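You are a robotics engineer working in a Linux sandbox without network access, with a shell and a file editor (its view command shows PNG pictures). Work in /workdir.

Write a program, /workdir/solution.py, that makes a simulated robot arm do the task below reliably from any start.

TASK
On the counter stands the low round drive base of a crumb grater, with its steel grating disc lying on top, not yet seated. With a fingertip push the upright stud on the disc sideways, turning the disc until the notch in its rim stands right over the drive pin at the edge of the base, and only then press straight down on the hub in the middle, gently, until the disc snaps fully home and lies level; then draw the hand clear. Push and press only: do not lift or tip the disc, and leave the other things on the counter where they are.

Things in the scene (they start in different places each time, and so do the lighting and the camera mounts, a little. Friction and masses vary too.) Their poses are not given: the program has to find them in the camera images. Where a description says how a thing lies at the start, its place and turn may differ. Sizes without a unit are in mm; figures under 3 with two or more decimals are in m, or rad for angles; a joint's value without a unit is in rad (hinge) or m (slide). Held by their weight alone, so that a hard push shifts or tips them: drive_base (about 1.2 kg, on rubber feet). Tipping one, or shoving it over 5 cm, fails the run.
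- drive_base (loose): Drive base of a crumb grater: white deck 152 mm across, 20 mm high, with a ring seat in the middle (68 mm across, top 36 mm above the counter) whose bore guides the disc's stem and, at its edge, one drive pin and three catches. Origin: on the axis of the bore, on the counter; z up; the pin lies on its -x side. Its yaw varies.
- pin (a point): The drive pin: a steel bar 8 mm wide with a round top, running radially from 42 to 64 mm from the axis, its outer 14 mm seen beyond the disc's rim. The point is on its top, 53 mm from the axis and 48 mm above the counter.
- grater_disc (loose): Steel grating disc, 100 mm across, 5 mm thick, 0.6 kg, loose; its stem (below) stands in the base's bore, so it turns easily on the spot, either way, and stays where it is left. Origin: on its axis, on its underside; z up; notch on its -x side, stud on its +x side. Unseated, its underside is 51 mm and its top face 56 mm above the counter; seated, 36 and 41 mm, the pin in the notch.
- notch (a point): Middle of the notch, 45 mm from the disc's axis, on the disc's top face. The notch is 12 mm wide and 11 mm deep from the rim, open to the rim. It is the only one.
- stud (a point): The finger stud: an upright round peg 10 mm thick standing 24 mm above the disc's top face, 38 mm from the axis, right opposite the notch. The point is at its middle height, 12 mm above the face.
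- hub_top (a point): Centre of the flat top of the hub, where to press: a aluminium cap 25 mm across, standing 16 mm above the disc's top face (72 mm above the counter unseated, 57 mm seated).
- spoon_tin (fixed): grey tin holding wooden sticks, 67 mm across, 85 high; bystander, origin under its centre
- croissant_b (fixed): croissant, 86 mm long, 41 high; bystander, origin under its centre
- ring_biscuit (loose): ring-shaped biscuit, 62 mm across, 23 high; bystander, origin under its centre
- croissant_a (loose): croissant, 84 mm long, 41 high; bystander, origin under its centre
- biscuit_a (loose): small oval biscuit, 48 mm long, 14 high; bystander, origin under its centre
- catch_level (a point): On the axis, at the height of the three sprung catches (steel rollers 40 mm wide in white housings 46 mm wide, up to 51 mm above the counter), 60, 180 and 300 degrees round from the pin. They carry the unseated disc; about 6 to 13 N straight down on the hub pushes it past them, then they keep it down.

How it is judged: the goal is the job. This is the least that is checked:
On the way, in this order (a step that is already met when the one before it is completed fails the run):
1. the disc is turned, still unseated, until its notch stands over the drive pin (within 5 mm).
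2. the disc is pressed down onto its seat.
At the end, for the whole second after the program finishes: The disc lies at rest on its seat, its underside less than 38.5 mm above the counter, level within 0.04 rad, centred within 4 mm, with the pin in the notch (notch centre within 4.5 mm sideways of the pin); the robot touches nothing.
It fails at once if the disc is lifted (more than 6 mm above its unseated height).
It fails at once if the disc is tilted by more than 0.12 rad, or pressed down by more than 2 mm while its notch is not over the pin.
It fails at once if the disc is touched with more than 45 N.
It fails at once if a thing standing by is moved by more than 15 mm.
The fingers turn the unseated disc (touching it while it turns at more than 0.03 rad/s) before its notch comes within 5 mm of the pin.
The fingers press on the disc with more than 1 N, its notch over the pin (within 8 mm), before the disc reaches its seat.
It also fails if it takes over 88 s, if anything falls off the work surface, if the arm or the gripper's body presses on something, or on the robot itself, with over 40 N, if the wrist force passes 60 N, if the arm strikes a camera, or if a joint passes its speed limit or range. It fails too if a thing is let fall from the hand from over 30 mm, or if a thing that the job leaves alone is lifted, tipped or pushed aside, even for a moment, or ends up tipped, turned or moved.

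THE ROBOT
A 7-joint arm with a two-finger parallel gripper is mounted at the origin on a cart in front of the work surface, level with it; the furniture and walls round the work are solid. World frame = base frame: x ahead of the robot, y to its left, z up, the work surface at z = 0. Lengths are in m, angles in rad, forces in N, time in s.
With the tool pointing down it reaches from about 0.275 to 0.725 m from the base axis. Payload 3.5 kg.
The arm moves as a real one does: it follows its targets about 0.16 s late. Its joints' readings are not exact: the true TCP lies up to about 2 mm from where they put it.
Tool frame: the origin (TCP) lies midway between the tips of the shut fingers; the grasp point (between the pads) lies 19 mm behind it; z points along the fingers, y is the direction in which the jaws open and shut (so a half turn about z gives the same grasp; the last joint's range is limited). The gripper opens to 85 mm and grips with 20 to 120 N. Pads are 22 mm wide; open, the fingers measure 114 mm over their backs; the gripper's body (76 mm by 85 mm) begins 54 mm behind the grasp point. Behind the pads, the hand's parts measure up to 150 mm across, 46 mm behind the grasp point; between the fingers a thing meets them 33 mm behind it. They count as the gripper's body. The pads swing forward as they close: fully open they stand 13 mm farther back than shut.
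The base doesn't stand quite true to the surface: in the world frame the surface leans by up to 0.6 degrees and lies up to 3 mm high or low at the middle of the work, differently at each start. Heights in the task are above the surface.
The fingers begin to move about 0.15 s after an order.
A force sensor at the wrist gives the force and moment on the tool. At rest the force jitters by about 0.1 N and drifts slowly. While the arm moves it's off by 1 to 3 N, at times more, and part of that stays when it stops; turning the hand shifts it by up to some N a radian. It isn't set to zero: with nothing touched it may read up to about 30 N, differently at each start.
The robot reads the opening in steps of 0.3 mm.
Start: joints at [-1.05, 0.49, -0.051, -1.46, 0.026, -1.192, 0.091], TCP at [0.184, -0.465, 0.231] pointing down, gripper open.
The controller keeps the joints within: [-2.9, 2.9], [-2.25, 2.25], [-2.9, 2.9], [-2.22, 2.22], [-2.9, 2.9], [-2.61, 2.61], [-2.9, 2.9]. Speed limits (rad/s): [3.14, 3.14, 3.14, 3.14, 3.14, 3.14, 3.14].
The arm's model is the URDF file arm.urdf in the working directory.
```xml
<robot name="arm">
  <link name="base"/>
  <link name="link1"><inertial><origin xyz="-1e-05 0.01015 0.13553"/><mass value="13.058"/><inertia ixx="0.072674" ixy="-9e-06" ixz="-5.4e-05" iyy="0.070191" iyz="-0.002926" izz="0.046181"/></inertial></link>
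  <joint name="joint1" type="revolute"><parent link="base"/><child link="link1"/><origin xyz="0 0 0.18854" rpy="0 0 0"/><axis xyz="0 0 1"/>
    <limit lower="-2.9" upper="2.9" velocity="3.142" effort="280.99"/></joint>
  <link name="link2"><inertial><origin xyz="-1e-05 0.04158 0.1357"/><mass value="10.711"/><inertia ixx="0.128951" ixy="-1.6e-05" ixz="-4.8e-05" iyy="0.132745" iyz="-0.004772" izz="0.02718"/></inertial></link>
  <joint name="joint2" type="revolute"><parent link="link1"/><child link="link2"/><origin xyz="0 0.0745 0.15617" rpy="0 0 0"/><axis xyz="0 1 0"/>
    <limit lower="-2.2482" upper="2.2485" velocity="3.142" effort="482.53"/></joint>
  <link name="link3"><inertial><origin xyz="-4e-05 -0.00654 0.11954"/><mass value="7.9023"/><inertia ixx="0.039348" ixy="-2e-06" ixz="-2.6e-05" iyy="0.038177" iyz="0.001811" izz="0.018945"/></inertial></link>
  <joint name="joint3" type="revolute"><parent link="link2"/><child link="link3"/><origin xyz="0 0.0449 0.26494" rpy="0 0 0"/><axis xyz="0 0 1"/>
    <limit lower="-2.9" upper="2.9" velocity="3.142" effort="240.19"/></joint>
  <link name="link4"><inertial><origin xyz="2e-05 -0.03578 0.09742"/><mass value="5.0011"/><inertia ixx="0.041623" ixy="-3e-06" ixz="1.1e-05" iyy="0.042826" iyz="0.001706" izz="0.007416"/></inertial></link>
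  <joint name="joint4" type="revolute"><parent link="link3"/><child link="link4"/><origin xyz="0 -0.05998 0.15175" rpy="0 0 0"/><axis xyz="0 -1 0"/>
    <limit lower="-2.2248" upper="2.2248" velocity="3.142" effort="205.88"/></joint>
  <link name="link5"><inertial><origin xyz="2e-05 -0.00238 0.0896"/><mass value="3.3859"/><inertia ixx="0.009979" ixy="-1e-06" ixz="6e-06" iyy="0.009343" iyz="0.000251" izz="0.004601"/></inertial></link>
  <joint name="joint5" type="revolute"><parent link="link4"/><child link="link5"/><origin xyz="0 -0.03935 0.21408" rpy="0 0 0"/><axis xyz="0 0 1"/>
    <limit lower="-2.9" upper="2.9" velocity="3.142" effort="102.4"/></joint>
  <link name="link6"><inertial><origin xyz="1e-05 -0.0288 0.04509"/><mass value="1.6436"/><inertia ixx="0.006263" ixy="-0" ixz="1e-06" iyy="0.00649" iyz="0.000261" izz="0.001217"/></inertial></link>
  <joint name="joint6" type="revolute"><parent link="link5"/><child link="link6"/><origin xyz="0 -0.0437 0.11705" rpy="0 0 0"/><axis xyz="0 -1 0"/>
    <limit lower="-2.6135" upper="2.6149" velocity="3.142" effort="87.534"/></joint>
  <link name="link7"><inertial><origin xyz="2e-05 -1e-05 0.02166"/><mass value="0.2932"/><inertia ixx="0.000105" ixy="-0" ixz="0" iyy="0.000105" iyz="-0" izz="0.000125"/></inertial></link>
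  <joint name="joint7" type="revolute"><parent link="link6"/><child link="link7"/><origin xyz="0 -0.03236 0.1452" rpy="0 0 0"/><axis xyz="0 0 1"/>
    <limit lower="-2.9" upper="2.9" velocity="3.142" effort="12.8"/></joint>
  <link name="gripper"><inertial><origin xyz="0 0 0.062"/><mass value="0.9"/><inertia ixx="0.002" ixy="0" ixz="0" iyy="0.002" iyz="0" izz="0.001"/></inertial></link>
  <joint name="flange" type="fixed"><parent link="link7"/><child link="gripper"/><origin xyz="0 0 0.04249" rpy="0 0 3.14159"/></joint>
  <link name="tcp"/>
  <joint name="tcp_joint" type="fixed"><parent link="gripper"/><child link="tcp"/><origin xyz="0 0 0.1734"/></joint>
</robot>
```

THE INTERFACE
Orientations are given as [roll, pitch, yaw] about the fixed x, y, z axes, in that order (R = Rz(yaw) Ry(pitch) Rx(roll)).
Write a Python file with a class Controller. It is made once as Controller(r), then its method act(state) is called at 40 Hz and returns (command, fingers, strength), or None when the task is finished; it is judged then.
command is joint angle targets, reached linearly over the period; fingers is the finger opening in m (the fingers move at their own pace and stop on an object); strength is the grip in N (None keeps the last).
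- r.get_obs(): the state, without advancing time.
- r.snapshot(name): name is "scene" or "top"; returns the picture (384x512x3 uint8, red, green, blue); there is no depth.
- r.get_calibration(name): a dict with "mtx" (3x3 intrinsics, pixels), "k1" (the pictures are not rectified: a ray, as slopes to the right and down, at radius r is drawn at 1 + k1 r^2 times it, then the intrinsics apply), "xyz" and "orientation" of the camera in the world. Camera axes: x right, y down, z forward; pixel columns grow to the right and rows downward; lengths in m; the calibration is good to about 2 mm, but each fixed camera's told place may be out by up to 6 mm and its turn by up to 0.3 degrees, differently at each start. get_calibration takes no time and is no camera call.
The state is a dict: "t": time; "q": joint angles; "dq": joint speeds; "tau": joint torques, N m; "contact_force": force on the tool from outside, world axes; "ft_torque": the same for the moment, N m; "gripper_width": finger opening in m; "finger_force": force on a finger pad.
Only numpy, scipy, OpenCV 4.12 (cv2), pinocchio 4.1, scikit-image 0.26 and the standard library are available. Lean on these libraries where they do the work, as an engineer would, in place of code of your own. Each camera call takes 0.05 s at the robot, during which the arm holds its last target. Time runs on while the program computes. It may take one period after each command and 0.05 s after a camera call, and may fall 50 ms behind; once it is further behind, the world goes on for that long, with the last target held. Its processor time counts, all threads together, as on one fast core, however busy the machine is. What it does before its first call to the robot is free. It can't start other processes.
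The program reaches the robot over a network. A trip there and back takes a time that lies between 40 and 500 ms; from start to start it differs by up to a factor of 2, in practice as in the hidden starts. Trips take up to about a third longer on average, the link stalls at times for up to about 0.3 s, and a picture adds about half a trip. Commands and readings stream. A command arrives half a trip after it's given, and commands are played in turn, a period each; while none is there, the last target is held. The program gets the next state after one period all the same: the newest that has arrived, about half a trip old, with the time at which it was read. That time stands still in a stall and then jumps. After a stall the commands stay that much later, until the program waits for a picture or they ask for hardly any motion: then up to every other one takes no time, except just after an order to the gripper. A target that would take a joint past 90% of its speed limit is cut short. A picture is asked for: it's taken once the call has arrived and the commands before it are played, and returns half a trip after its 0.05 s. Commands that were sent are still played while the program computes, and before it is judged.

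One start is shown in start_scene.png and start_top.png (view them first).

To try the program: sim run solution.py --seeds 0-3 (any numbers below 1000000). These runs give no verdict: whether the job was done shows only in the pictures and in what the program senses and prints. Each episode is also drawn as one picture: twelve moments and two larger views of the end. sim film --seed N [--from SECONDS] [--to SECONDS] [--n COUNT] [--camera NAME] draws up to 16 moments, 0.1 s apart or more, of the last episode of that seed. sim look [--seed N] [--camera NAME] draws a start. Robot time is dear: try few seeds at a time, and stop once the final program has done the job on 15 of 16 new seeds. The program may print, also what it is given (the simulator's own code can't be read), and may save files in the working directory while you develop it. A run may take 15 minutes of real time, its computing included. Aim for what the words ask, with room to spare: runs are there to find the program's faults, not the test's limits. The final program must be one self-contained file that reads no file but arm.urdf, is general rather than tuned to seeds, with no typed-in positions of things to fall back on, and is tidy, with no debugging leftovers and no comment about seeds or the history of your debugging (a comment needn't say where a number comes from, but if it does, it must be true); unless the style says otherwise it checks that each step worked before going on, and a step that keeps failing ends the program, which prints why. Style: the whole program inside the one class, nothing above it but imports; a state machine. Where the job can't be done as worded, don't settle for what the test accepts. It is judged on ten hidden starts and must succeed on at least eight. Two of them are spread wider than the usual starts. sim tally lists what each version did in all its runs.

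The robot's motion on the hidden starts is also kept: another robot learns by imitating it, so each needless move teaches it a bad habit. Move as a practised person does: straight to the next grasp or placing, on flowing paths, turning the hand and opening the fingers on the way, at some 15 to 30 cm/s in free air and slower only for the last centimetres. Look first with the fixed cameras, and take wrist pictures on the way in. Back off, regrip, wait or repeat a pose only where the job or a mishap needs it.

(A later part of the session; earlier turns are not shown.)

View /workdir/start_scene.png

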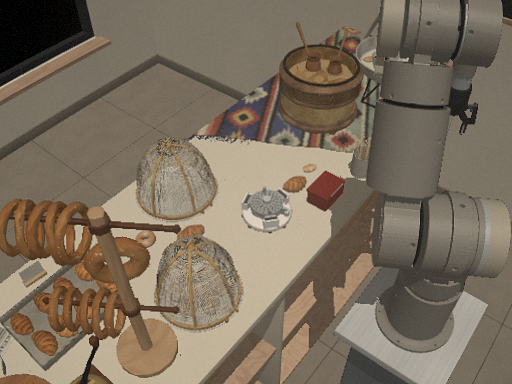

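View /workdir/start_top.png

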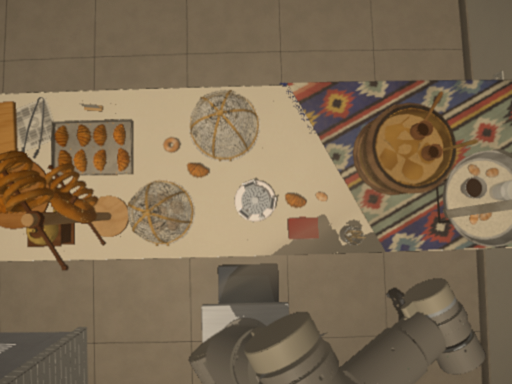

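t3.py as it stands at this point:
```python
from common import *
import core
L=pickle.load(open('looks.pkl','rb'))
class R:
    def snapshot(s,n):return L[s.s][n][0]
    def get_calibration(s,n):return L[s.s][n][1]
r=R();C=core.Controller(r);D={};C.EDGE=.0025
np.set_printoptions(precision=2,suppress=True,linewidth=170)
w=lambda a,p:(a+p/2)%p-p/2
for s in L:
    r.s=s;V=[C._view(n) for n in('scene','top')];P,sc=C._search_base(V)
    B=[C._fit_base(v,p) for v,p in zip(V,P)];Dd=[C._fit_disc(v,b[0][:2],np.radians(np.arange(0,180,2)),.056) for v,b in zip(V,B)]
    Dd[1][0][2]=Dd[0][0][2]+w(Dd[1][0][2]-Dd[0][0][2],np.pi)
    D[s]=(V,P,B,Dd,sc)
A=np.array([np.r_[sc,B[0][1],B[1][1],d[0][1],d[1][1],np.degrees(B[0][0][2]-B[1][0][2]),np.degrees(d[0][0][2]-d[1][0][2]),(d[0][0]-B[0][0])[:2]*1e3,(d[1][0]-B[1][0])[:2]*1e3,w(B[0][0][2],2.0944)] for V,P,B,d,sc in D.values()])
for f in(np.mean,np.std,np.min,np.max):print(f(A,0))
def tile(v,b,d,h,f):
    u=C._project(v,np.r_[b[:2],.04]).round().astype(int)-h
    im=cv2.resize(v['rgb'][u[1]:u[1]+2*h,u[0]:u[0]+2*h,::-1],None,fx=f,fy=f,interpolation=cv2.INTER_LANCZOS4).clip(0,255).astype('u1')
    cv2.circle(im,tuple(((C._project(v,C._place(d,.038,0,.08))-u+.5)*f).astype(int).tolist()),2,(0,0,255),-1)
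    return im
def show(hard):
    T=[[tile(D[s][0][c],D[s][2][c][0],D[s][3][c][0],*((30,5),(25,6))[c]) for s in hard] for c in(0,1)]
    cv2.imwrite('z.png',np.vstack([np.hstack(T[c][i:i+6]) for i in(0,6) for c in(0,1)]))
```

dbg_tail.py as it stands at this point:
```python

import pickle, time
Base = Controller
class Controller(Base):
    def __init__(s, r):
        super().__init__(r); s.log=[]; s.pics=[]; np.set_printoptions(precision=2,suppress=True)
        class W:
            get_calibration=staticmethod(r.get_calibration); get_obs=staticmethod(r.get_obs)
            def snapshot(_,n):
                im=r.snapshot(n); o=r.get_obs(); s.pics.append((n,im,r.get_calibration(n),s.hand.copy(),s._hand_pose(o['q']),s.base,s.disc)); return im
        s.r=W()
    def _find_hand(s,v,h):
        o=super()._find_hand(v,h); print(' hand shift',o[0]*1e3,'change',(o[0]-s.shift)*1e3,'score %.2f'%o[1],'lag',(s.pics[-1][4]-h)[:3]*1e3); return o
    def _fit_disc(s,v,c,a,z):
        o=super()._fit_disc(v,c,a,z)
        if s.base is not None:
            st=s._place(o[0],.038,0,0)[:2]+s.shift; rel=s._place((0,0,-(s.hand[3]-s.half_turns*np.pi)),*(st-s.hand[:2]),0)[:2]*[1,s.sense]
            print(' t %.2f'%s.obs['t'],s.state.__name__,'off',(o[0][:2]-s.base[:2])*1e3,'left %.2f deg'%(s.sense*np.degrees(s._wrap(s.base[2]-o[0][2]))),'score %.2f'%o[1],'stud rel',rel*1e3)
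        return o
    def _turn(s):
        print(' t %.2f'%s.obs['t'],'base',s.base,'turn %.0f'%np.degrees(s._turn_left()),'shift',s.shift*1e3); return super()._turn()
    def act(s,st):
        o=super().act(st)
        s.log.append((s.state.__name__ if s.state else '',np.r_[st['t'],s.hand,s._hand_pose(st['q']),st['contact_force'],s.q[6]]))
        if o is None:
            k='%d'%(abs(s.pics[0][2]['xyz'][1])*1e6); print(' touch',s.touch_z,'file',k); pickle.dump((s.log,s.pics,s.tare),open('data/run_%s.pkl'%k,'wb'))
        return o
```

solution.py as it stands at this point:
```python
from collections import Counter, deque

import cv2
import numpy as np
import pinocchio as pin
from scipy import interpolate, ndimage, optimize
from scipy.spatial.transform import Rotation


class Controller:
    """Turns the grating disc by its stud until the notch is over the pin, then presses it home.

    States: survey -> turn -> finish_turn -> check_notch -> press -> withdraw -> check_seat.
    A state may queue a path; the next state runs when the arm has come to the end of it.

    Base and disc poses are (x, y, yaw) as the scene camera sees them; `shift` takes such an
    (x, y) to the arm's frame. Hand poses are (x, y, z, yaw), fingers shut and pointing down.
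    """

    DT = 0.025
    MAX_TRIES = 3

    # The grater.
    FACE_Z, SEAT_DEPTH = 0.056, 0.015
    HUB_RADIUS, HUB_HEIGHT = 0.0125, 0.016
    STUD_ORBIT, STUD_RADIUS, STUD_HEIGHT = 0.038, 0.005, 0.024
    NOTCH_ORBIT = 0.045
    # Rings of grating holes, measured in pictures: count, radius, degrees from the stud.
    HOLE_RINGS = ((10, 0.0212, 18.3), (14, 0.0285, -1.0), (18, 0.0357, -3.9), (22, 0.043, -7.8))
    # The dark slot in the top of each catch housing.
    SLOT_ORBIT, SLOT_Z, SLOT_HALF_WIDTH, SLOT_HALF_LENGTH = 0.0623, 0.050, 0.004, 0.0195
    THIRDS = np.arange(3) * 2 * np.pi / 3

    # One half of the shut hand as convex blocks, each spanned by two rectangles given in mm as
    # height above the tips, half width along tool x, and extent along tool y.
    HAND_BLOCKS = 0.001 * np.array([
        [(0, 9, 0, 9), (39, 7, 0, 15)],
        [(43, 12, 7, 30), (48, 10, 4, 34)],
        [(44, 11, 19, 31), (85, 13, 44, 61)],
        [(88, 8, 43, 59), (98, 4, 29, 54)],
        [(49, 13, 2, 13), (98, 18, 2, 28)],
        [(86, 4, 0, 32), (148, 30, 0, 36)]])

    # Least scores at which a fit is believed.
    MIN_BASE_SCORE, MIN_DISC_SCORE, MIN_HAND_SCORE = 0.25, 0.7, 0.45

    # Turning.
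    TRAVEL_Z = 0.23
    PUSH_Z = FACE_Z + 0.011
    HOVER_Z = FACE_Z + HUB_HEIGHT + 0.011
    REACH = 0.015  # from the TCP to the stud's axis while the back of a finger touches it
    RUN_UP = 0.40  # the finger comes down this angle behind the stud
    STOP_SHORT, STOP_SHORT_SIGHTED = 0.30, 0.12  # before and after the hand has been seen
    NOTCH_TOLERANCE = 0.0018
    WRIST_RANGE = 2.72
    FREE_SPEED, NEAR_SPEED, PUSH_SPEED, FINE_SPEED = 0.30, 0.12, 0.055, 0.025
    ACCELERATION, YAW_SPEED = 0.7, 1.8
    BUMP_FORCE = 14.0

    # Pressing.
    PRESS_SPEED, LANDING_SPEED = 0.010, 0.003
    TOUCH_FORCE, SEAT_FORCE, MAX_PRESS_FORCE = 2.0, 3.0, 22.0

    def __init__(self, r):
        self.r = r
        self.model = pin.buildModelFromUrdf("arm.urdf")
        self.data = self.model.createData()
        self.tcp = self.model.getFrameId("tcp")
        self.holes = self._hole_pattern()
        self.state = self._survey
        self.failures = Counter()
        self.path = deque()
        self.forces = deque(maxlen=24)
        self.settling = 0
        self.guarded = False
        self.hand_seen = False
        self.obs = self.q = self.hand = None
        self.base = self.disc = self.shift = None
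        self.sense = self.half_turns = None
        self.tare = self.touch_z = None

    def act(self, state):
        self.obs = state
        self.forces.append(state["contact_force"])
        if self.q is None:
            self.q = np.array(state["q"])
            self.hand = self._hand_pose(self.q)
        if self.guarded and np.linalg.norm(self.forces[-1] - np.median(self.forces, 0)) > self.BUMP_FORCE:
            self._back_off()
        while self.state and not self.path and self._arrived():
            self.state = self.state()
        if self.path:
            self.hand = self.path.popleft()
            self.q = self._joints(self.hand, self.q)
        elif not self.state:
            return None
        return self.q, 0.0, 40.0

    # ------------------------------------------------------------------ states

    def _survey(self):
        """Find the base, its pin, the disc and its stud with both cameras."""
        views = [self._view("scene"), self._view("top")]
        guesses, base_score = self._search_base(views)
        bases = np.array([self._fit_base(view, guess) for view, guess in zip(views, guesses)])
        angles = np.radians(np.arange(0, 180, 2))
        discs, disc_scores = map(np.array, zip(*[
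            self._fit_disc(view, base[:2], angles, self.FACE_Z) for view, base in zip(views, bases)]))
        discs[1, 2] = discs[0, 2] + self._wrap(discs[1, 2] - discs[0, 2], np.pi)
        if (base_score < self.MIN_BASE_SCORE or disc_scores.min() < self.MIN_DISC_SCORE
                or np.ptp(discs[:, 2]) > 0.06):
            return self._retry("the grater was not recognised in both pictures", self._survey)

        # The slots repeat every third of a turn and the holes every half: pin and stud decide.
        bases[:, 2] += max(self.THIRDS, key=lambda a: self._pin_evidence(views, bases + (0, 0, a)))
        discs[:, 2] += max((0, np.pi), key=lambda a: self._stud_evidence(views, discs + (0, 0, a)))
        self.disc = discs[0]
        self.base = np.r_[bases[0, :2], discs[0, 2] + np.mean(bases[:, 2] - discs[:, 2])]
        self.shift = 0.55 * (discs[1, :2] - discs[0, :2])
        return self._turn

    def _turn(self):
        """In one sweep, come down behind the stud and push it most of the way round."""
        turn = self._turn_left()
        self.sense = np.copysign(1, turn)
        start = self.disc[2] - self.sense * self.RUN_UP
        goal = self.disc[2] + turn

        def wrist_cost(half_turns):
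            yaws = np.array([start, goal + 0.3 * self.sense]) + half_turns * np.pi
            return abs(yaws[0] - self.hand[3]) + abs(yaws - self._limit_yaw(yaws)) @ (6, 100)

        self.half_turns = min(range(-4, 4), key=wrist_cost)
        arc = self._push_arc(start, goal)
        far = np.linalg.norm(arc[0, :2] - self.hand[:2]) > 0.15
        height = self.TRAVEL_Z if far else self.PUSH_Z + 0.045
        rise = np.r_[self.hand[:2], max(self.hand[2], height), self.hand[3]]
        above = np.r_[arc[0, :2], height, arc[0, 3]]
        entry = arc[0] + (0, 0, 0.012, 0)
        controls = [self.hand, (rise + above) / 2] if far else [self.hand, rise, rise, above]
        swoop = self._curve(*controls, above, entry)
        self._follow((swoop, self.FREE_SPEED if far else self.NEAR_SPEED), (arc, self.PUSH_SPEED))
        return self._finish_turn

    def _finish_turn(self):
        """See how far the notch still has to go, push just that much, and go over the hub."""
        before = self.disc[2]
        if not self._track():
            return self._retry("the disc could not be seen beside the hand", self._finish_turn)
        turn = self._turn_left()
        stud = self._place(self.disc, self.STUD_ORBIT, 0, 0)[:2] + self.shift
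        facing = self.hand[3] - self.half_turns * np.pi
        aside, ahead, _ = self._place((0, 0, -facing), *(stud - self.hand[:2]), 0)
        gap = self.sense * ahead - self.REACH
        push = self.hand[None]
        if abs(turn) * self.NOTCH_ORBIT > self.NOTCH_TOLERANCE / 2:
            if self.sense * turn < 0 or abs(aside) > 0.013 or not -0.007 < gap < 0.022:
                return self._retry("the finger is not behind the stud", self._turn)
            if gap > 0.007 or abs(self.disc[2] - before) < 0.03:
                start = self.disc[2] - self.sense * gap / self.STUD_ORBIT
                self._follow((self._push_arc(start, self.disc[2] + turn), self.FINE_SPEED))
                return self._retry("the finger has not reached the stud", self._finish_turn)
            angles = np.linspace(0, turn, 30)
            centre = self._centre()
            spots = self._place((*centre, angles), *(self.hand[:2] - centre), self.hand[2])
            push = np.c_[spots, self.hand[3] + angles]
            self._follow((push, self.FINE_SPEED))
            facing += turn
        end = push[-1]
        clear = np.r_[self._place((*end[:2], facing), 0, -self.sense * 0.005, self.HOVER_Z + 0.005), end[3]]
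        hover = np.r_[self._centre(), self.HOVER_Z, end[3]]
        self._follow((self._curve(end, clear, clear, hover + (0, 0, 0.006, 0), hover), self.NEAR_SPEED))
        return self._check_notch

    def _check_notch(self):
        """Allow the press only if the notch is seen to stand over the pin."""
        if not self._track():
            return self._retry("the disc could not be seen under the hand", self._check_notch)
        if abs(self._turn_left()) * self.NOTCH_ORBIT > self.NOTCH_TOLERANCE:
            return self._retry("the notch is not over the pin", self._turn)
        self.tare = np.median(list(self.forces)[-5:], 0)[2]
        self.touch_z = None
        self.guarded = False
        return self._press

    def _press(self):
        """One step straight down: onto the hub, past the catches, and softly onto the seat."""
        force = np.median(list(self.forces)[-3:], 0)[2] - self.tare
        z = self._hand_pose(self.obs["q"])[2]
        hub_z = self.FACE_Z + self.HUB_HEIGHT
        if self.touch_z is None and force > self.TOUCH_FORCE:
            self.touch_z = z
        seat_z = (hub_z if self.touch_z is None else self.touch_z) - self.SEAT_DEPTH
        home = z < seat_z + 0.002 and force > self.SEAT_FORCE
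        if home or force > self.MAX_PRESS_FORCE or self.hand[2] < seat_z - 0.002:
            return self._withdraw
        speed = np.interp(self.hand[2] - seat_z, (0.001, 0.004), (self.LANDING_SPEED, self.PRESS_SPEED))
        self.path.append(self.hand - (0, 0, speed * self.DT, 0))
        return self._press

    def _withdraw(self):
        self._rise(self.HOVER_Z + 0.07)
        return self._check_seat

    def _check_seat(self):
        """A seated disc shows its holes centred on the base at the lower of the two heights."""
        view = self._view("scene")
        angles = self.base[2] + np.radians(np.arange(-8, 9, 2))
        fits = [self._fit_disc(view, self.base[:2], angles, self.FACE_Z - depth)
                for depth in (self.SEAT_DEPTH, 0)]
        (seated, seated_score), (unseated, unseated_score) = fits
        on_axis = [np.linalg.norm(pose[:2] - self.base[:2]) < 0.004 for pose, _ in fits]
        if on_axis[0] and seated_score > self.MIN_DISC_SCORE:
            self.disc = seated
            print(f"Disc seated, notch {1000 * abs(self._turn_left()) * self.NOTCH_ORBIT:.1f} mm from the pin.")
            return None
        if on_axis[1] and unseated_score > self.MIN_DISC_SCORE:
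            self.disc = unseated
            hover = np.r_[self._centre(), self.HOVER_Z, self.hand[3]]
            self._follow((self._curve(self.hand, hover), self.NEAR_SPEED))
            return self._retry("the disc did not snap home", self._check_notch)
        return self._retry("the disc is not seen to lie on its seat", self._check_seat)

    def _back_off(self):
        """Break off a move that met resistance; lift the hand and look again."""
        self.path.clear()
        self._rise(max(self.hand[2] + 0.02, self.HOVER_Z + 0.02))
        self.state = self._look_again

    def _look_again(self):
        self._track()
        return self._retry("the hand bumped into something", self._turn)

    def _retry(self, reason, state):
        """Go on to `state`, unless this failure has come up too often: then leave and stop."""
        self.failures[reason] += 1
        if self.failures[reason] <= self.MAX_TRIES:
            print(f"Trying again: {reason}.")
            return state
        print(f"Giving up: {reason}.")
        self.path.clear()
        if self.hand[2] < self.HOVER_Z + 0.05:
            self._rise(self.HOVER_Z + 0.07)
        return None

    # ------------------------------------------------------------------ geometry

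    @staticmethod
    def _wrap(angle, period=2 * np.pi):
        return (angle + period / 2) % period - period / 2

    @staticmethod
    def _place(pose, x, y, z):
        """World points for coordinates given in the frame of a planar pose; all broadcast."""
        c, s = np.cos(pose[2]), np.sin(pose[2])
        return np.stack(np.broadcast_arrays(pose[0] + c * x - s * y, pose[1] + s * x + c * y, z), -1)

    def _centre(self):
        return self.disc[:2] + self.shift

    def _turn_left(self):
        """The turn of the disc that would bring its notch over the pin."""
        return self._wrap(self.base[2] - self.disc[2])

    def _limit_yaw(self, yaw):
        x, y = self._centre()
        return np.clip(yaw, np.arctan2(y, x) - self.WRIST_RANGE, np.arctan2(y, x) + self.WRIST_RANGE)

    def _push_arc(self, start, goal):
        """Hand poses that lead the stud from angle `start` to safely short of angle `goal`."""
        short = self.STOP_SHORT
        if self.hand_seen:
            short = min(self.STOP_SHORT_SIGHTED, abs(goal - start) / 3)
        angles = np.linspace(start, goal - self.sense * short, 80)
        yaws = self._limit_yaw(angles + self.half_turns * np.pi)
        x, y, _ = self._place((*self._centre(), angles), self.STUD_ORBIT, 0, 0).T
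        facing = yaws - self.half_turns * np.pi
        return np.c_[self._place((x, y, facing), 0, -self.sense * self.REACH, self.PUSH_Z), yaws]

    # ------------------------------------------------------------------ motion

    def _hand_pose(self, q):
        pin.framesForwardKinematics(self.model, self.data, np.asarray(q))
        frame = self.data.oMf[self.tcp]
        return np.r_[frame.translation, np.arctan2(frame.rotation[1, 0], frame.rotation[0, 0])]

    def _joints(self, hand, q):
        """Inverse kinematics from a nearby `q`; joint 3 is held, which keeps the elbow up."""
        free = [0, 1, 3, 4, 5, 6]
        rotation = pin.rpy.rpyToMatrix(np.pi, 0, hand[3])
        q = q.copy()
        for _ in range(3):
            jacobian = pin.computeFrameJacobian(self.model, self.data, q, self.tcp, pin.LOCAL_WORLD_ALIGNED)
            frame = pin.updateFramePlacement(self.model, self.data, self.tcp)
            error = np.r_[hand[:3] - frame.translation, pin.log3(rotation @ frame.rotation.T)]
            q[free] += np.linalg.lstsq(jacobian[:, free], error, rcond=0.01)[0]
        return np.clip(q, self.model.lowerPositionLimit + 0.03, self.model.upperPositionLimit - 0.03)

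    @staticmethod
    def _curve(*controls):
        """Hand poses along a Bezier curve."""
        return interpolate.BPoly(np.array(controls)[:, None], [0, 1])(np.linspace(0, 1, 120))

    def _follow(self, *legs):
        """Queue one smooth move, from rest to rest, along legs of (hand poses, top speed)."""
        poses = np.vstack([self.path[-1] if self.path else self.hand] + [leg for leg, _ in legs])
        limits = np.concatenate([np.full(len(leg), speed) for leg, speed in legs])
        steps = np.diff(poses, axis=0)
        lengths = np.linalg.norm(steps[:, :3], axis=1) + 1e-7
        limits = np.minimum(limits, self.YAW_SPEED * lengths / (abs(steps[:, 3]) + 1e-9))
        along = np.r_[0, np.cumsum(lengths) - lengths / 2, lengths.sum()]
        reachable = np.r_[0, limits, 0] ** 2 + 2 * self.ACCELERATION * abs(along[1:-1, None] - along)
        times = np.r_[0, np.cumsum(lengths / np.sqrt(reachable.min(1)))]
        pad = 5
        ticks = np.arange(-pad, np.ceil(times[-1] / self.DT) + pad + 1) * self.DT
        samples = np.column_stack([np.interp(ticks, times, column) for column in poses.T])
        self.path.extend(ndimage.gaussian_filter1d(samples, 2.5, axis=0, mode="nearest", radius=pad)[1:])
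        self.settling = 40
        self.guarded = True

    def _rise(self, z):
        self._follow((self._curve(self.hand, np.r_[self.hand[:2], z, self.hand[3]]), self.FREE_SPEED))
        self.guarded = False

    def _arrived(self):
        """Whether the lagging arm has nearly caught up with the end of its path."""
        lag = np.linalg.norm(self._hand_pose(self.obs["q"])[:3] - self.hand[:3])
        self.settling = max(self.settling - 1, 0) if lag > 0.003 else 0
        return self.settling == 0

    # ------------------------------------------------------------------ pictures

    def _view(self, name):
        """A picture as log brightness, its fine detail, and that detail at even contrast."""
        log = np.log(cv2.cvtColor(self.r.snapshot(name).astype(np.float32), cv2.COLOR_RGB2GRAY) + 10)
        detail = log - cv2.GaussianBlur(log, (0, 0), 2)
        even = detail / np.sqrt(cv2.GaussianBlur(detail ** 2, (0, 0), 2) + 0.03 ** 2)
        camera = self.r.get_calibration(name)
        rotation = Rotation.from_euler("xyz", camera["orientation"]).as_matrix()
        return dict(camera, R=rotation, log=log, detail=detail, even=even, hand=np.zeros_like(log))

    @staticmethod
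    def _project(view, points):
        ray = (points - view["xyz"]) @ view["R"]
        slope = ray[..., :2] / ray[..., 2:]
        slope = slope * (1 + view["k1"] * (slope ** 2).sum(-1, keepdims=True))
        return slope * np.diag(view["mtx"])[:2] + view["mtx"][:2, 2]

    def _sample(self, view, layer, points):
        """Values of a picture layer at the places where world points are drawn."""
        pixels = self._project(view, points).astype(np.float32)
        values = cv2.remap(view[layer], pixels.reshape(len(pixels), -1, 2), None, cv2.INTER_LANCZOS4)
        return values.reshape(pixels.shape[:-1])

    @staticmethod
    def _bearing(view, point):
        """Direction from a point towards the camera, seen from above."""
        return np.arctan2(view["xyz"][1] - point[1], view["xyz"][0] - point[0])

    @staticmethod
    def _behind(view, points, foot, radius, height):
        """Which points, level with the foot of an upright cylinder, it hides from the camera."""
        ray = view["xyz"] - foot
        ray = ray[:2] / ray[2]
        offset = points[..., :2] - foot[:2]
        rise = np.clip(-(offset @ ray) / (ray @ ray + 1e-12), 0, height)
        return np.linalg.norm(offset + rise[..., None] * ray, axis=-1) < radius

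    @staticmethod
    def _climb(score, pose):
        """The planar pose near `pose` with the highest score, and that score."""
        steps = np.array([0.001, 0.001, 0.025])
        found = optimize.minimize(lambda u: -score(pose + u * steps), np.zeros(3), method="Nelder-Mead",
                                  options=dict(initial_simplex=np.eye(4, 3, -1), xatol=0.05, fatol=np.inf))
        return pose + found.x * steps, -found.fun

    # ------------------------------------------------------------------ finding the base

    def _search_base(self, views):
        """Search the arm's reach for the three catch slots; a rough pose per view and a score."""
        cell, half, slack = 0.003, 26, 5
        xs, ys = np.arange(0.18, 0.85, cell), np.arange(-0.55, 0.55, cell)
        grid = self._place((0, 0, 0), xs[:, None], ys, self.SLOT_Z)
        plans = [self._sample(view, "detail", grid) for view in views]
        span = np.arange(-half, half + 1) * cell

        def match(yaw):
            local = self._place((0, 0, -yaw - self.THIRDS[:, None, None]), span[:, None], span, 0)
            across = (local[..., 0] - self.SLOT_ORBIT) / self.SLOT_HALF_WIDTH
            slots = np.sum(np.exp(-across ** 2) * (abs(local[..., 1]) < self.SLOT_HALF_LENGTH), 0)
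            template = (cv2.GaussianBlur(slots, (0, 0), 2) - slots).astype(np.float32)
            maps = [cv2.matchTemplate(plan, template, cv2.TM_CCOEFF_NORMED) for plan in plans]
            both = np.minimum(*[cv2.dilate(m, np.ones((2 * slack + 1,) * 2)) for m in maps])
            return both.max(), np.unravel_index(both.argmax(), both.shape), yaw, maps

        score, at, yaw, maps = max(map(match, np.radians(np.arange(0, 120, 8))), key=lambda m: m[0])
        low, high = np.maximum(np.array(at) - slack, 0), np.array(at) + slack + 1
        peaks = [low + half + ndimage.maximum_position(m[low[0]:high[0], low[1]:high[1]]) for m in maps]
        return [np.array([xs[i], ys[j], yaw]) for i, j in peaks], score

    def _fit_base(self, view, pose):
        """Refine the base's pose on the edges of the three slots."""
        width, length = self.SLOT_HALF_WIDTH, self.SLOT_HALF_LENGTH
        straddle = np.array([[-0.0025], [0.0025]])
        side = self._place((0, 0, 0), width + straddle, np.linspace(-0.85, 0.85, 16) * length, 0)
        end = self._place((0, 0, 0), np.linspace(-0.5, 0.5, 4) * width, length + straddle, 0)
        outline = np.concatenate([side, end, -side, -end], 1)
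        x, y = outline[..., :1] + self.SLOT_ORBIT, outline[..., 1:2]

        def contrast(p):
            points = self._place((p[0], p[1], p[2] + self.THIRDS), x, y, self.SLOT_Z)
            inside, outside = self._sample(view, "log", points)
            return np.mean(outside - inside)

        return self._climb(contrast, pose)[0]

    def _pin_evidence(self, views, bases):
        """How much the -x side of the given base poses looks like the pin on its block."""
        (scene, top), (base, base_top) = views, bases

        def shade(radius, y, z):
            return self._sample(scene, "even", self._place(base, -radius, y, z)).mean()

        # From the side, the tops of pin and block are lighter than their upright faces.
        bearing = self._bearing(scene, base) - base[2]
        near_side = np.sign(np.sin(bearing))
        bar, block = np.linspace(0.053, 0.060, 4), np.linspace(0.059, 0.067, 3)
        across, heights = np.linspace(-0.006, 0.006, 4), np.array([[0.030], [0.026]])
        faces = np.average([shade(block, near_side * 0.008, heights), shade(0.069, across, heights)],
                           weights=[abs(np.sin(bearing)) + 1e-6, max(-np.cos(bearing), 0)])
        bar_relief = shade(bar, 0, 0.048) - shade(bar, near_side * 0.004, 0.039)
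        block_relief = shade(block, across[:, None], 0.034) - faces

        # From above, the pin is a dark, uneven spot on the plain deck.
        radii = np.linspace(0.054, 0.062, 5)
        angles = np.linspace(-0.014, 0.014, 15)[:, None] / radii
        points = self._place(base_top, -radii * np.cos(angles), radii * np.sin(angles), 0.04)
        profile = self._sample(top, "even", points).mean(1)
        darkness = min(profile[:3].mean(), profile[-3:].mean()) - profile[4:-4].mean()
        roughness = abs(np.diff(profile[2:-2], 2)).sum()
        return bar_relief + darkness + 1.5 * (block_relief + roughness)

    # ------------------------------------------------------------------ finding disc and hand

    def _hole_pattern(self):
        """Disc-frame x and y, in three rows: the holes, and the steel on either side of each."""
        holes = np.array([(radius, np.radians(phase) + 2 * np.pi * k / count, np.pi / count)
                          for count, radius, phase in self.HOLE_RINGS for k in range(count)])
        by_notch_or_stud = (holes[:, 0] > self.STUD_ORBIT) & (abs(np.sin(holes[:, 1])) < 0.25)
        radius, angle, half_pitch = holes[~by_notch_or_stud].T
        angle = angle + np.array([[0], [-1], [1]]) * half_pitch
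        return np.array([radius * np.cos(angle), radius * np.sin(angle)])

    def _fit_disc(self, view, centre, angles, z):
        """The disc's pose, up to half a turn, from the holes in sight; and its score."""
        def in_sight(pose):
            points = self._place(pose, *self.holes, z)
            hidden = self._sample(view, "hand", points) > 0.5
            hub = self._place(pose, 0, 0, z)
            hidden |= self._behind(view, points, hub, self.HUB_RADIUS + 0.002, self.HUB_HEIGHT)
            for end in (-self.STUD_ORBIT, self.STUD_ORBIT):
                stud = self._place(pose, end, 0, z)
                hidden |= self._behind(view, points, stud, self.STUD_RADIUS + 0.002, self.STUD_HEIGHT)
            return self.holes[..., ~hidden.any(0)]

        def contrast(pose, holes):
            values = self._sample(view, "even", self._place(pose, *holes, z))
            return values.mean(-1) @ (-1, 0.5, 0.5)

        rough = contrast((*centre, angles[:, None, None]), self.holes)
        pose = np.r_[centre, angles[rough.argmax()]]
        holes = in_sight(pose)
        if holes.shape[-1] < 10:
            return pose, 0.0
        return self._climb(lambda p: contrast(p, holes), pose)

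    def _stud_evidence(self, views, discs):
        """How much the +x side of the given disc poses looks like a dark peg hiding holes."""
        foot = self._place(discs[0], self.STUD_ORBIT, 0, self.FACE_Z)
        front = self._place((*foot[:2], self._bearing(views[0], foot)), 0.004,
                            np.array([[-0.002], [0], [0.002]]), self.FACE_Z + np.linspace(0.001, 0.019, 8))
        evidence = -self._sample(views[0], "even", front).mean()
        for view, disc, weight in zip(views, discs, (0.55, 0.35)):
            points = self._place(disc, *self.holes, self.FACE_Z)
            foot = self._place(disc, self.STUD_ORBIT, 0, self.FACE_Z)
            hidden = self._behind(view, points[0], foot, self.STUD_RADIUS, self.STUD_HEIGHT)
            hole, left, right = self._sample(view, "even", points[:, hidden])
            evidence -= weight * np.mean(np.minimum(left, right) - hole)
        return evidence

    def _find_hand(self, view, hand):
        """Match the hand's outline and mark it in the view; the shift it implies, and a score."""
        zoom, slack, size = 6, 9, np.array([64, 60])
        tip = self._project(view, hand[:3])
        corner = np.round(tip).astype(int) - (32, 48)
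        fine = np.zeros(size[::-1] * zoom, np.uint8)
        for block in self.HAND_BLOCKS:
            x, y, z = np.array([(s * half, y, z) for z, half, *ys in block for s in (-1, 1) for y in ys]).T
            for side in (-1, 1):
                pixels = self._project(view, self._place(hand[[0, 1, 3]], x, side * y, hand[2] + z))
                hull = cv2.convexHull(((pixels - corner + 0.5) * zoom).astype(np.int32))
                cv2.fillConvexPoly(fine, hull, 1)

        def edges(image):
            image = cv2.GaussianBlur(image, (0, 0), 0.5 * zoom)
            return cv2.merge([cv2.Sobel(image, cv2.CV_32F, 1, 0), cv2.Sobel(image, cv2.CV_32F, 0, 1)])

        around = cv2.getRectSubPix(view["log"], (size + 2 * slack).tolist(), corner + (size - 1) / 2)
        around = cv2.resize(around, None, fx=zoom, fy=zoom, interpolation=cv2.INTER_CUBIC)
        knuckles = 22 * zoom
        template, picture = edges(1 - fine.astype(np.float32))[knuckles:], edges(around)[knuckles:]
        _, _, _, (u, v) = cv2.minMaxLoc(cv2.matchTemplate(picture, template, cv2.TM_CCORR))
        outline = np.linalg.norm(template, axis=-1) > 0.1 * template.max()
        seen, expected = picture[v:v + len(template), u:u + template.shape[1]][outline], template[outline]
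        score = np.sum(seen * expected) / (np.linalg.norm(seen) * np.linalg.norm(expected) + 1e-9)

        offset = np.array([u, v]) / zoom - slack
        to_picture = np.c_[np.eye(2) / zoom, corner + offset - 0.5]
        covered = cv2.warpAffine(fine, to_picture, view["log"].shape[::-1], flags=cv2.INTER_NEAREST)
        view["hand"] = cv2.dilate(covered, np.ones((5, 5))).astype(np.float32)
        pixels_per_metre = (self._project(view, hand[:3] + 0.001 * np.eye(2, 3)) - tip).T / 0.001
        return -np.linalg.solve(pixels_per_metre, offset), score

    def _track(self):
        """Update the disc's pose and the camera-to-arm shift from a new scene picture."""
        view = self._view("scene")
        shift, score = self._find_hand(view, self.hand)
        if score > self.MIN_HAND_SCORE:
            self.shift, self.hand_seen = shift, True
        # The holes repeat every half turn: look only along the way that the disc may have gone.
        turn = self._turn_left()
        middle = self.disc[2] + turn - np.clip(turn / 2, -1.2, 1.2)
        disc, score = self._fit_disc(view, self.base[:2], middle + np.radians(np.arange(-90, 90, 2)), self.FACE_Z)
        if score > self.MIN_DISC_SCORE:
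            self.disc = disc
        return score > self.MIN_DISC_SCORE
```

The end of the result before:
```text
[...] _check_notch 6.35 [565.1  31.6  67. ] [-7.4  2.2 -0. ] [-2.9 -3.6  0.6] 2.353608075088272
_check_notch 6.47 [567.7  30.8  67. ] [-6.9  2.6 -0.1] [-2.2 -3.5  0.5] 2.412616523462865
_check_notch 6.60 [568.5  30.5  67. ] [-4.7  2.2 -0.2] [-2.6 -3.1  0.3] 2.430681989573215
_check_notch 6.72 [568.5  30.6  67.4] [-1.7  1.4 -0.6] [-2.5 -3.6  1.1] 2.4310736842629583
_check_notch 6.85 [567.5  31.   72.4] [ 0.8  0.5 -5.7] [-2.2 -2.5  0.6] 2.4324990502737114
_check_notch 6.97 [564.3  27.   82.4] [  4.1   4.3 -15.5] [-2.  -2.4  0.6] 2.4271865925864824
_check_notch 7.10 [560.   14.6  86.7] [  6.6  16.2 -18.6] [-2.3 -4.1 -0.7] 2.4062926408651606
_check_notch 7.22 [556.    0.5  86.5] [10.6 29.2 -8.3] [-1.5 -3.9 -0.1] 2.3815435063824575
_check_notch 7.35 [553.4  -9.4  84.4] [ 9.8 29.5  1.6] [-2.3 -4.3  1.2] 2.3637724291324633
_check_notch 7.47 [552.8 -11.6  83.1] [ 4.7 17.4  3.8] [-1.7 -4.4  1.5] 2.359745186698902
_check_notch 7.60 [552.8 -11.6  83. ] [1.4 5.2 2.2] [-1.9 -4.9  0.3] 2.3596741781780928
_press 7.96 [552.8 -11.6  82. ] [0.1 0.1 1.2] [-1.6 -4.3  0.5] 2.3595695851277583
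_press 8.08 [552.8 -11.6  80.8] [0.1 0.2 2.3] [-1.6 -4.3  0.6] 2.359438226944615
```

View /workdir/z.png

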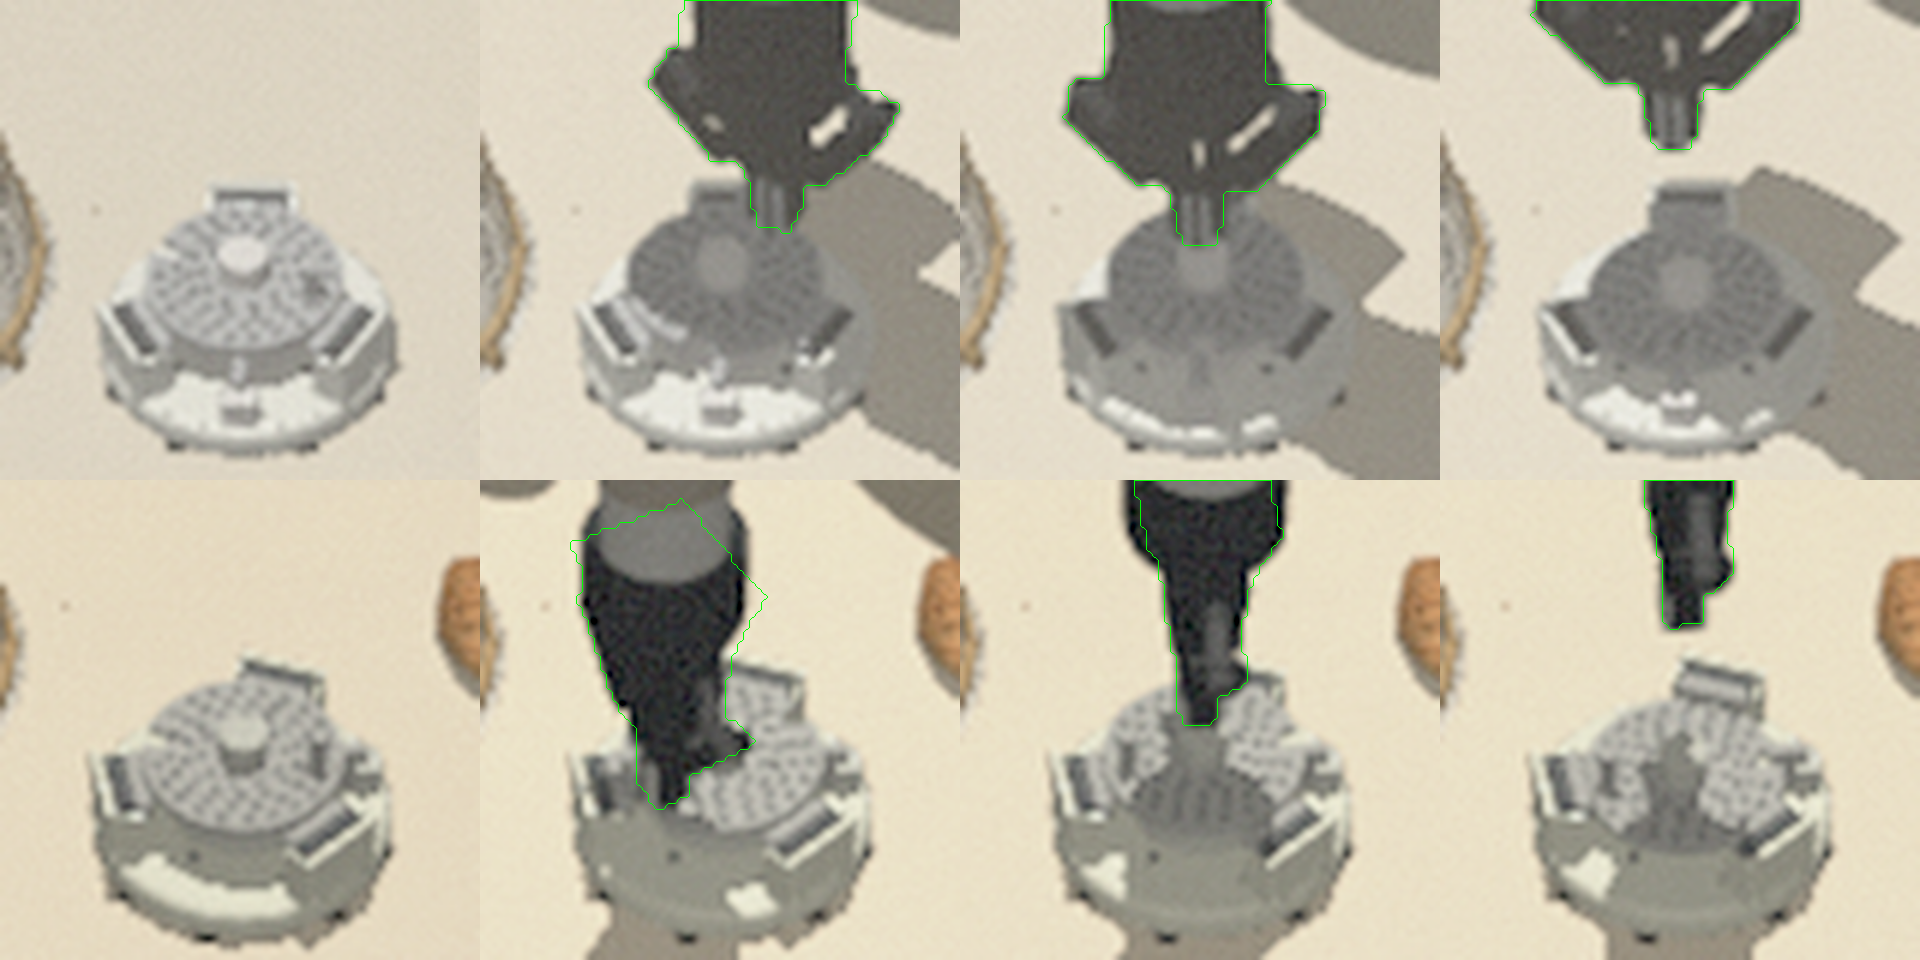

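```bash
cd /workdir; cat > ed.py <<'E'
s=open('solution.py').read()
def rep(a,b):
    global s
    assert s.count(a)==1,a
    s=s.replace(a,b)
def between(a,b,new):
    global s
    i=s.index(a);j=s.index(b,i);s=s[:i]+new+s[j:]
rep("survey -> turn -> finish_turn -> check_notch -> press -> withdraw -> check_seat","survey -> turn -> align -> go_to_hub -> press -> withdraw -> check_seat")
between("    def _finish_turn","    def _withdraw",'''    def _align(self):
        """See how far the notch still is from the pin, and push on by just that much."""
        if not self._track():
            return self._retry("the disc could not be seen beside the hand", self._align)
        turn = self._turn_left()
        if abs(turn) * self.NOTCH_ORBIT < self.NOTCH_TOLERANCE:
            return self._go_to_hub

        stud = self._place(self.disc, self.STUD_ORBIT, 0, 0)[:2] + self.shift
        aside, ahead, _ = self._place((0, 0, -self._facing()), *(stud - self.sighted[:2]), 0)
        gap = self.sense * ahead - self.REACH
        if self.sense * turn < 0 or abs(aside) > 0.013 or not -0.008 < gap < 0.022:
            return self._retry("the finger is not behind the stud", self._turn)
        if gap > 0.008 or abs(self.disc[2] - self.untouched_angle) < 0.03:
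            start = self.disc[2] - self.sense * gap / self.STUD_ORBIT
            self._follow((self._push_arc(start, self.disc[2] + turn), self.FINE_SPEED))
            return self._retry("the finger has not reached the stud", self._align)

        # A finger that touches the stud turns the disc as far as it swings about the axis itself.
        angles = np.linspace(0, turn, 30)
        lever = self.sighted[:2] - self._centre()
        spots = self._place((*(self.hand[:2] - lever), angles), *lever, self.hand[2])
        self._follow((np.c_[spots, self.hand[3] + angles], self.FINE_SPEED))
        self.nudges += 1
        return self._align if self.nudges == 1 else self._retry("the notch is short of the pin", self._align)

    def _go_to_hub(self):
        """Ease off the stud, arch over to the hub and start down."""
        yaw, top = self.hand[3], self.HOVER_Z + 0.010
        clear = np.r_[self._place((*self.hand[:2], self._facing()), 0, -self.sense * 0.005, top), yaw]
        above, hover, low = [np.r_[self._centre(), z, yaw] for z in (top, self.HOVER_Z, self.HOVER_Z - 0.003)]
        arch = [clear, clear] if self.hand[2] < top else []
        self._follow((self._curve(self.hand, *arch, above, above, hover), self.NEAR_SPEED),
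                     (self._curve(hover, low), self.PRESS_SPEED), run_on=True)
        self.tare = np.median(self.forces, 0)[2]
        self.touch_z = None
        return self._press

    def _press(self):
        """One step straight down: onto the hub, past the catches, and softly onto the seat."""
        self.guarded = False
        hub_z = self.FACE_Z + self.HUB_HEIGHT
        hand = self._hand_pose(self.obs["q"])
        upward = np.array(self.forces)[:, 2]
        force = np.median(upward[-3:]) - self.tare
        touching = force > self.TOUCH_FORCE
        if hand[2] > hub_z + self.HEIGHT_DOUBT or np.linalg.norm(hand[:2] - self.hand[:2]) > 0.01:
            self.tare, touching = np.median(upward[-12:]), False
        elif touching and self.touch_z is None and hand[2] > hub_z - self.HEIGHT_DOUBT:
            self.touch_z = hand[2]

        seat_z = (hub_z if self.touch_z is None else self.touch_z) - self.SEAT_DEPTH
        home = touching and (self.touch_z is None or hand[2] < seat_z + 0.004)
        if home or force > self.MAX_PRESS_FORCE or self.hand[2] < seat_z - 0.0005:
            return self._withdraw
        speed = np.interp(self.hand[2] - seat_z, (0, 0.003), (self.LANDING_SPEED, self.PRESS_SPEED))
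        self.path.append(self.hand - (0, 0, speed * self.DT, 0))
        return self._press

''')
rep('''    def _withdraw(self):
        self._rise(self.HOVER_Z + 0.07)''','''    def _withdraw(self):
        self._rise(self.CLEAR_Z)''')
rep('''        if self.hand[2] < self.HOVER_Z + 0.05:
            self._rise(self.HOVER_Z + 0.07)
''','''        self._rise(max(self.hand[2], self.CLEAR_Z))
''')
between("            hover = np.r_[self._centre(), self.HOVER_Z, self.hand[3]]","        return self._retry(\"the disc is not seen",'''            aligned = abs(self._turn_left()) * self.NOTCH_ORBIT < self.NOTCH_TOLERANCE
            return self._retry("the disc did not snap home", self._go_to_hub if aligned else self._turn)
''')
rep("    REACH = 0.015 ","    CLEAR_Z = HOVER_Z + 0.07\n    REACH = 0.016 ")
rep("NOTCH_TOLERANCE = 0.0018","NOTCH_TOLERANCE = 0.002  # the pin's clearance in the notch")
rep("    WRIST_RANGE = 2.72\n","    WRIST_RANGE = 2.72\n    UPRIGHT_RANGE, HAND_LENGTH = 0.71, 0.36  # farther out, the hand leans to spare the elbow\n")
rep("0.010, 0.003\n    TOUCH_FORCE, SEAT_FORCE, MAX_PRESS_FORCE = 2.0, 3.0, 22.0","0.013, 0.004\n    TOUCH_FORCE, MAX_PRESS_FORCE = 2.5, 22.0\n    HEIGHT_DOUBT = 0.007  # how far from its nominal height the hub may be met")
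rep('''        self.hand_seen = False
        self.obs = self.q = self.hand = None''','''        self.hand_seen = False
        self.obs = self.q = self.hand = self.sighted = None''')
rep("self.sense = self.half_turns = None","self.sense = self.half_turns = self.untouched_angle = self.nudges = None")
rep("np.r_[bases[0, :2], discs","np.r_[discs[0, :2], discs")
rep("        start = self.disc[2] - self.sense * self.RUN_UP","        self.untouched_angle, self.nudges = self.disc[2], 0\n        start = self.disc[2] - self.sense * self.RUN_UP")
rep("return self._finish_turn","return self._align")
rep("    def _limit_yaw",'''    def _facing(self):
        """The disc angle at which the back of the finger would meet the stud squarely."""
        return self.hand[3] - self.half_turns * np.pi

    def _limit_yaw''')
rep("        rotation = pin.rpy.rpyToMatrix(np.pi, 0, hand[3])\n","""        distance = np.linalg.norm(hand[:2])
        lean = max(distance - self.UPRIGHT_RANGE, 0) / self.HAND_LENGTH
        rotation = pin.exp3(np.array([hand[1], -hand[0], 0]) * lean / distance)
        rotation = rotation @ pin.rpy.rpyToMatrix(np.pi, 0, hand[3])
""")
rep('''*legs):
        """Queue one smooth move, from rest to rest, along legs of (hand poses, top speed)."""
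        poses = np.vstack([self.path[-1] if self.path else self.hand] +''','''*legs, run_on=False):
        """Queue one smooth move along legs of (hand poses, top speed); `run_on` omits the stop."""
        poses = np.vstack([self.hand] +''')
between("        self.path.extend(nd","        self.guarded = True",'''        samples = ndimage.gaussian_filter1d(samples, 2.5, axis=0, mode="nearest", radius=pad)
        self.path.extend(samples[1:-2 * pad] if run_on else samples[1:])
        self.settling = 0 if run_on else 40
''')
rep("        shift, score = self._find_hand(view, self.hand)","        self.sighted = self._hand_pose(self.r.get_obs()[\"q\"])\n        shift, score = self._find_hand(view, self.sighted)")
between("        turn = self._turn_left()\n        middle","        if score > self.MIN_DISC_SCORE:\n            self.disc = disc",'''        angles = self.disc[2] + 0.48 * self._turn_left() + np.radians(np.arange(-89, 90, 2))
        disc, score = self._fit_disc(view, self.base[:2], angles, self.FACE_Z)
''')
open('solution.py','w').write(s)
E
python3 ed.py; sed -i "s/(s.pics\[-1\]\[4\]-h)/(h-s.hand)/; s/st-s.hand\[:2\]/st-s.sighted[:2]/" dbg_tail.py; cat solution.py dbg_tail.py > dbg.py; sim run dbg.py --seeds 2-5
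python3 - <<'E'
from t3 import *
P=np.array([(d[3][0][0][:2]+d[3][1][0][:2])/2 for d in D.values()]);print(P.min(0),P.max(0),np.argsort(np.hypot(*P.T))[-4:],np.sort(np.hypot(*P.T))[-4:],P[:,0].argmin(),P[:,1].argmax())
E
```

```text
seed 2: ran (14.52 s, 0.07 s of it while the program computed)
  peaks (forces smoothed over 0.04 s; joint_speed as a share of its limit): {'wrist_N': 19.21, 'joint_speed': 0.39}
  printed:
     t 0.00 base [ 0.5  -0.01  5.46] turn -50 shift [ 5.64 -6.12]
     hand shift [  1.63 -10.62] change [-4.01 -4.49] score 0.79 lag [0.47 1.66 0.31]
     t 4.25 _align off [0.06 0.3 ] left 28.64 deg score 1.81 stud rel [-1.69 15.73]
     hand shift [  2.42 -11.02] change [ 0.79 -0.4 ] score 0.71 lag [ 0.1   0.04 -0.74]
     t 5.66 _align off [-0.07  0.16] left -5.83 deg score 2.15 stud rel [-1.49 18.12]
    Trying again: the finger is not behind the stud.
     t 5.66 base [ 0.5  -0.01  5.46] turn 6 shift [  2.42 -11.02]
     hand shift [  3.05 -10.47] change [0.63 0.54] score 0.65 lag [-0.98 -1.33 -0.37]
     t 7.69 _align off [0.03 0.28] left 6.76 deg score 2.23 stud rel [-0.6  18.63]
    Trying again: the finger has not reached the stud.
     hand shift [  2.68 -10.77] change [-0.37 -0.3 ] score 0.67 lag [-0.26 -0.11  0.11]
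     t 8.47 _align off [0.12 0.4 ] left 0.78 deg score 2.37 stud rel [-0.  17.8]
     t 12.96 _check_seat off [ 0.86 -0.37] left 0.28 deg score 2.21 stud rel [ 1.04 18.21]
     t 12.96 _check_seat off [-2.41 -0.69] left 0.21 deg score 0.87 stud rel [-0.8  15.53]
    Disc seated, notch 0.2 mm from the pin.
     touch 0.07073571426182218 file 742577
seed 3: ran (12.53 s, 0.08 s of it while the program computed)
  peaks (forces smoothed over 0.04 s; joint_speed as a share of its limit): {'wrist_N': 19.32, 'joint_speed': 0.43}
  printed:
     t 0.00 base [ 0.55 -0.    0.17] turn -80 shift [-1.51 -3.43]
     hand shift [-7.41  4.09] change [-5.9   7.52] score 0.70 lag [-0.48  0.96 -0.11]
     t 4.87 _align off [0.06 0.07] left 15.68 deg score 2.10 stud rel [-1.82  8.66]
     hand shift [-8.6  3.2] change [-1.19 -0.89] score 0.75 lag [0.46 0.6  0.05]
     t 5.97 _align off [-0.13 -0.07] left -2.46 deg score 1.69 stud rel [-4.31 10.51]
     t 10.85 _check_seat off [ 0.5  -0.77] left -1.12 deg score 1.52 stud rel [-3.77 10.44]
     t 10.85 _check_seat off [-3.65  2.44] left -9.64 deg score 0.79 stud rel [-7.91 12.09]
    Disc seated, notch 0.9 mm from the pin.
     touch 0.0686098481083044 file 758910
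seed 4: ran (11.6 s, 0.07 s of it while the program computed)
  peaks (forces smoothed over 0.04 s; joint_speed as a share of its limit): {'wrist_N': 15.18, 'joint_speed': 0.41}
  printed:
     t 0.00 base [ 0.57 -0.09  5.45] turn -85 shift [-3.56  2.38]
     hand shift [-3.46  1.87] change [ 0.1  -0.51] score 0.83 lag [ 0.03  1.39 -0.15]
     t 4.82 _align off [-0.05  0.48] left 16.91 deg score 1.59 stud rel [ 0.73 17.4 ]
     hand shift [-3.88  1.57] change [-0.41 -0.3 ] score 0.77 lag [ 0.2   0.19 -0.76]
     t 5.87 _align off [0.32 0.03] left -1.74 deg score 1.78 stud rel [ 0.25 18.41]
     t 10.03 _check_seat off [ 0.47 -0.48] left -2.29 deg score 1.61 stud rel [ 0.7 19. ]
     t 10.03 _check_seat off [-4.72  0.1 ] left -1.30 deg score 0.73 stud rel [-3.21 21.77]
    Disc seated, notch 1.8 mm from the pin.
     touch 0.07435993551378337 file 775069
seed 5: ran (15.27 s, 0.07 s of it while the program computed)
  peaks (forces smoothed over 0.04 s; joint_speed as a share of its limit): {'wrist_N': 2.15, 'joint_speed': 0.39}
  printed:
     t 0.00 base [ 0.55 -0.05  5.86] turn -47 shift [-3.13  0.1 ]
     hand shift [-9.48  2.26] change [-6.35  2.16] score 0.78 lag [ 0.08  1.21 -0.02]
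     t 4.47 _align off [-0.13 -0.09] left 20.93 deg score 1.88 stud rel [-6.69 13.5 ]
     hand shift [-10.38   2.58] change [-0.9   0.32] score 0.81 lag [0.3  0.09 0.02]
     t 5.83 _align off [-0.17  0.09] left -4.91 deg score 1.80 stud rel [-8.42 15.88]
    Trying again: the finger is not behind the stud.
     t 5.83 base [ 0.55 -0.05  5.86] turn 5 shift [-10.38   2.58]
     hand shift [-9.94  3.87] change [0.44 1.29] score 0.81 lag [-0.4  -0.93 -0.02]
     t 8.05 _align off [0.06 0.53] left 5.01 deg score 1.84 stud rel [-0.49 20.07]
    Trying again: the finger has not reached the stud.
     hand shift [-9.91  2.98] change [ 0.03 -0.89] score 0.83 lag [-0.29 -0.37  0.02]
     t 8.97 _align off [0.08 0.47] left -2.76 deg score 1.83 stud rel [ 0.33 19.93]
    Trying again: the finger is not behind the stud.
     t 8.97 base [ 0.55 -0.05  5.86] turn -3 shift [-9.91  2.98]
     hand shift [-9.89  2.81] change [ 0.02 -0.17] score 0.81 lag [-0.05  0.9  -0.03]
     t 11.12 _align off [0.06 0.65] left 3.55 deg score 1.79 stud rel [ 0.26 19.04]
    Trying again: the finger has not reached the stud.
     hand shift [-9.9   2.83] change [-0.02  0.02] score 0.81 lag [-0.01 -0.04 -0.02]
     t 11.93 _align off [0.13 0.61] left 3.67 deg score 1.78 stud rel [ 0.04 15.32]
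    Trying again: the finger has not reached the stud.
     hand shift [-9.91  2.84] change [-0.01  0.01] score 0.81 lag [0.1  0.12 0.12]
     t 12.57 _align off [0.23 0.3 ] left 3.33 deg score 1.85 stud rel [ 0.13 14.77]
    Giving up: the finger has not reached the stud.
     touch None file 768693
seed 2 drawn, picture: /workdir/pics/film_11_2.png
seed 3 drawn, picture: /workdir/pics/film_11_3.png
seed 4 drawn, picture: /workdir/pics/film_11_4.png
seed 5 drawn, picture: /workdir/pics/film_11_5.png
4 run
[ 0.5   0.71  0.43  2.18  2.05 -0.07 -0.04  0.28 -0.21 -0.09 -0.12 -0.04]
[0.05 0.11 0.06 0.25 0.21 0.39 0.2  0.43 0.52 0.47 0.58 0.58]
[ 0.38  0.44  0.25  1.52  1.44 -1.18 -0.58 -0.89 -1.81 -1.37 -1.42 -0.99]
[0.62 0.94 0.57 2.69 2.42 0.95 0.48 1.41 1.12 1.27 1.23 0.98]
[ 0.47 -0.19] [0.65 0.07] [ 81  51 145  72] [0.65 0.66 0.67 0.68] 70 41
```

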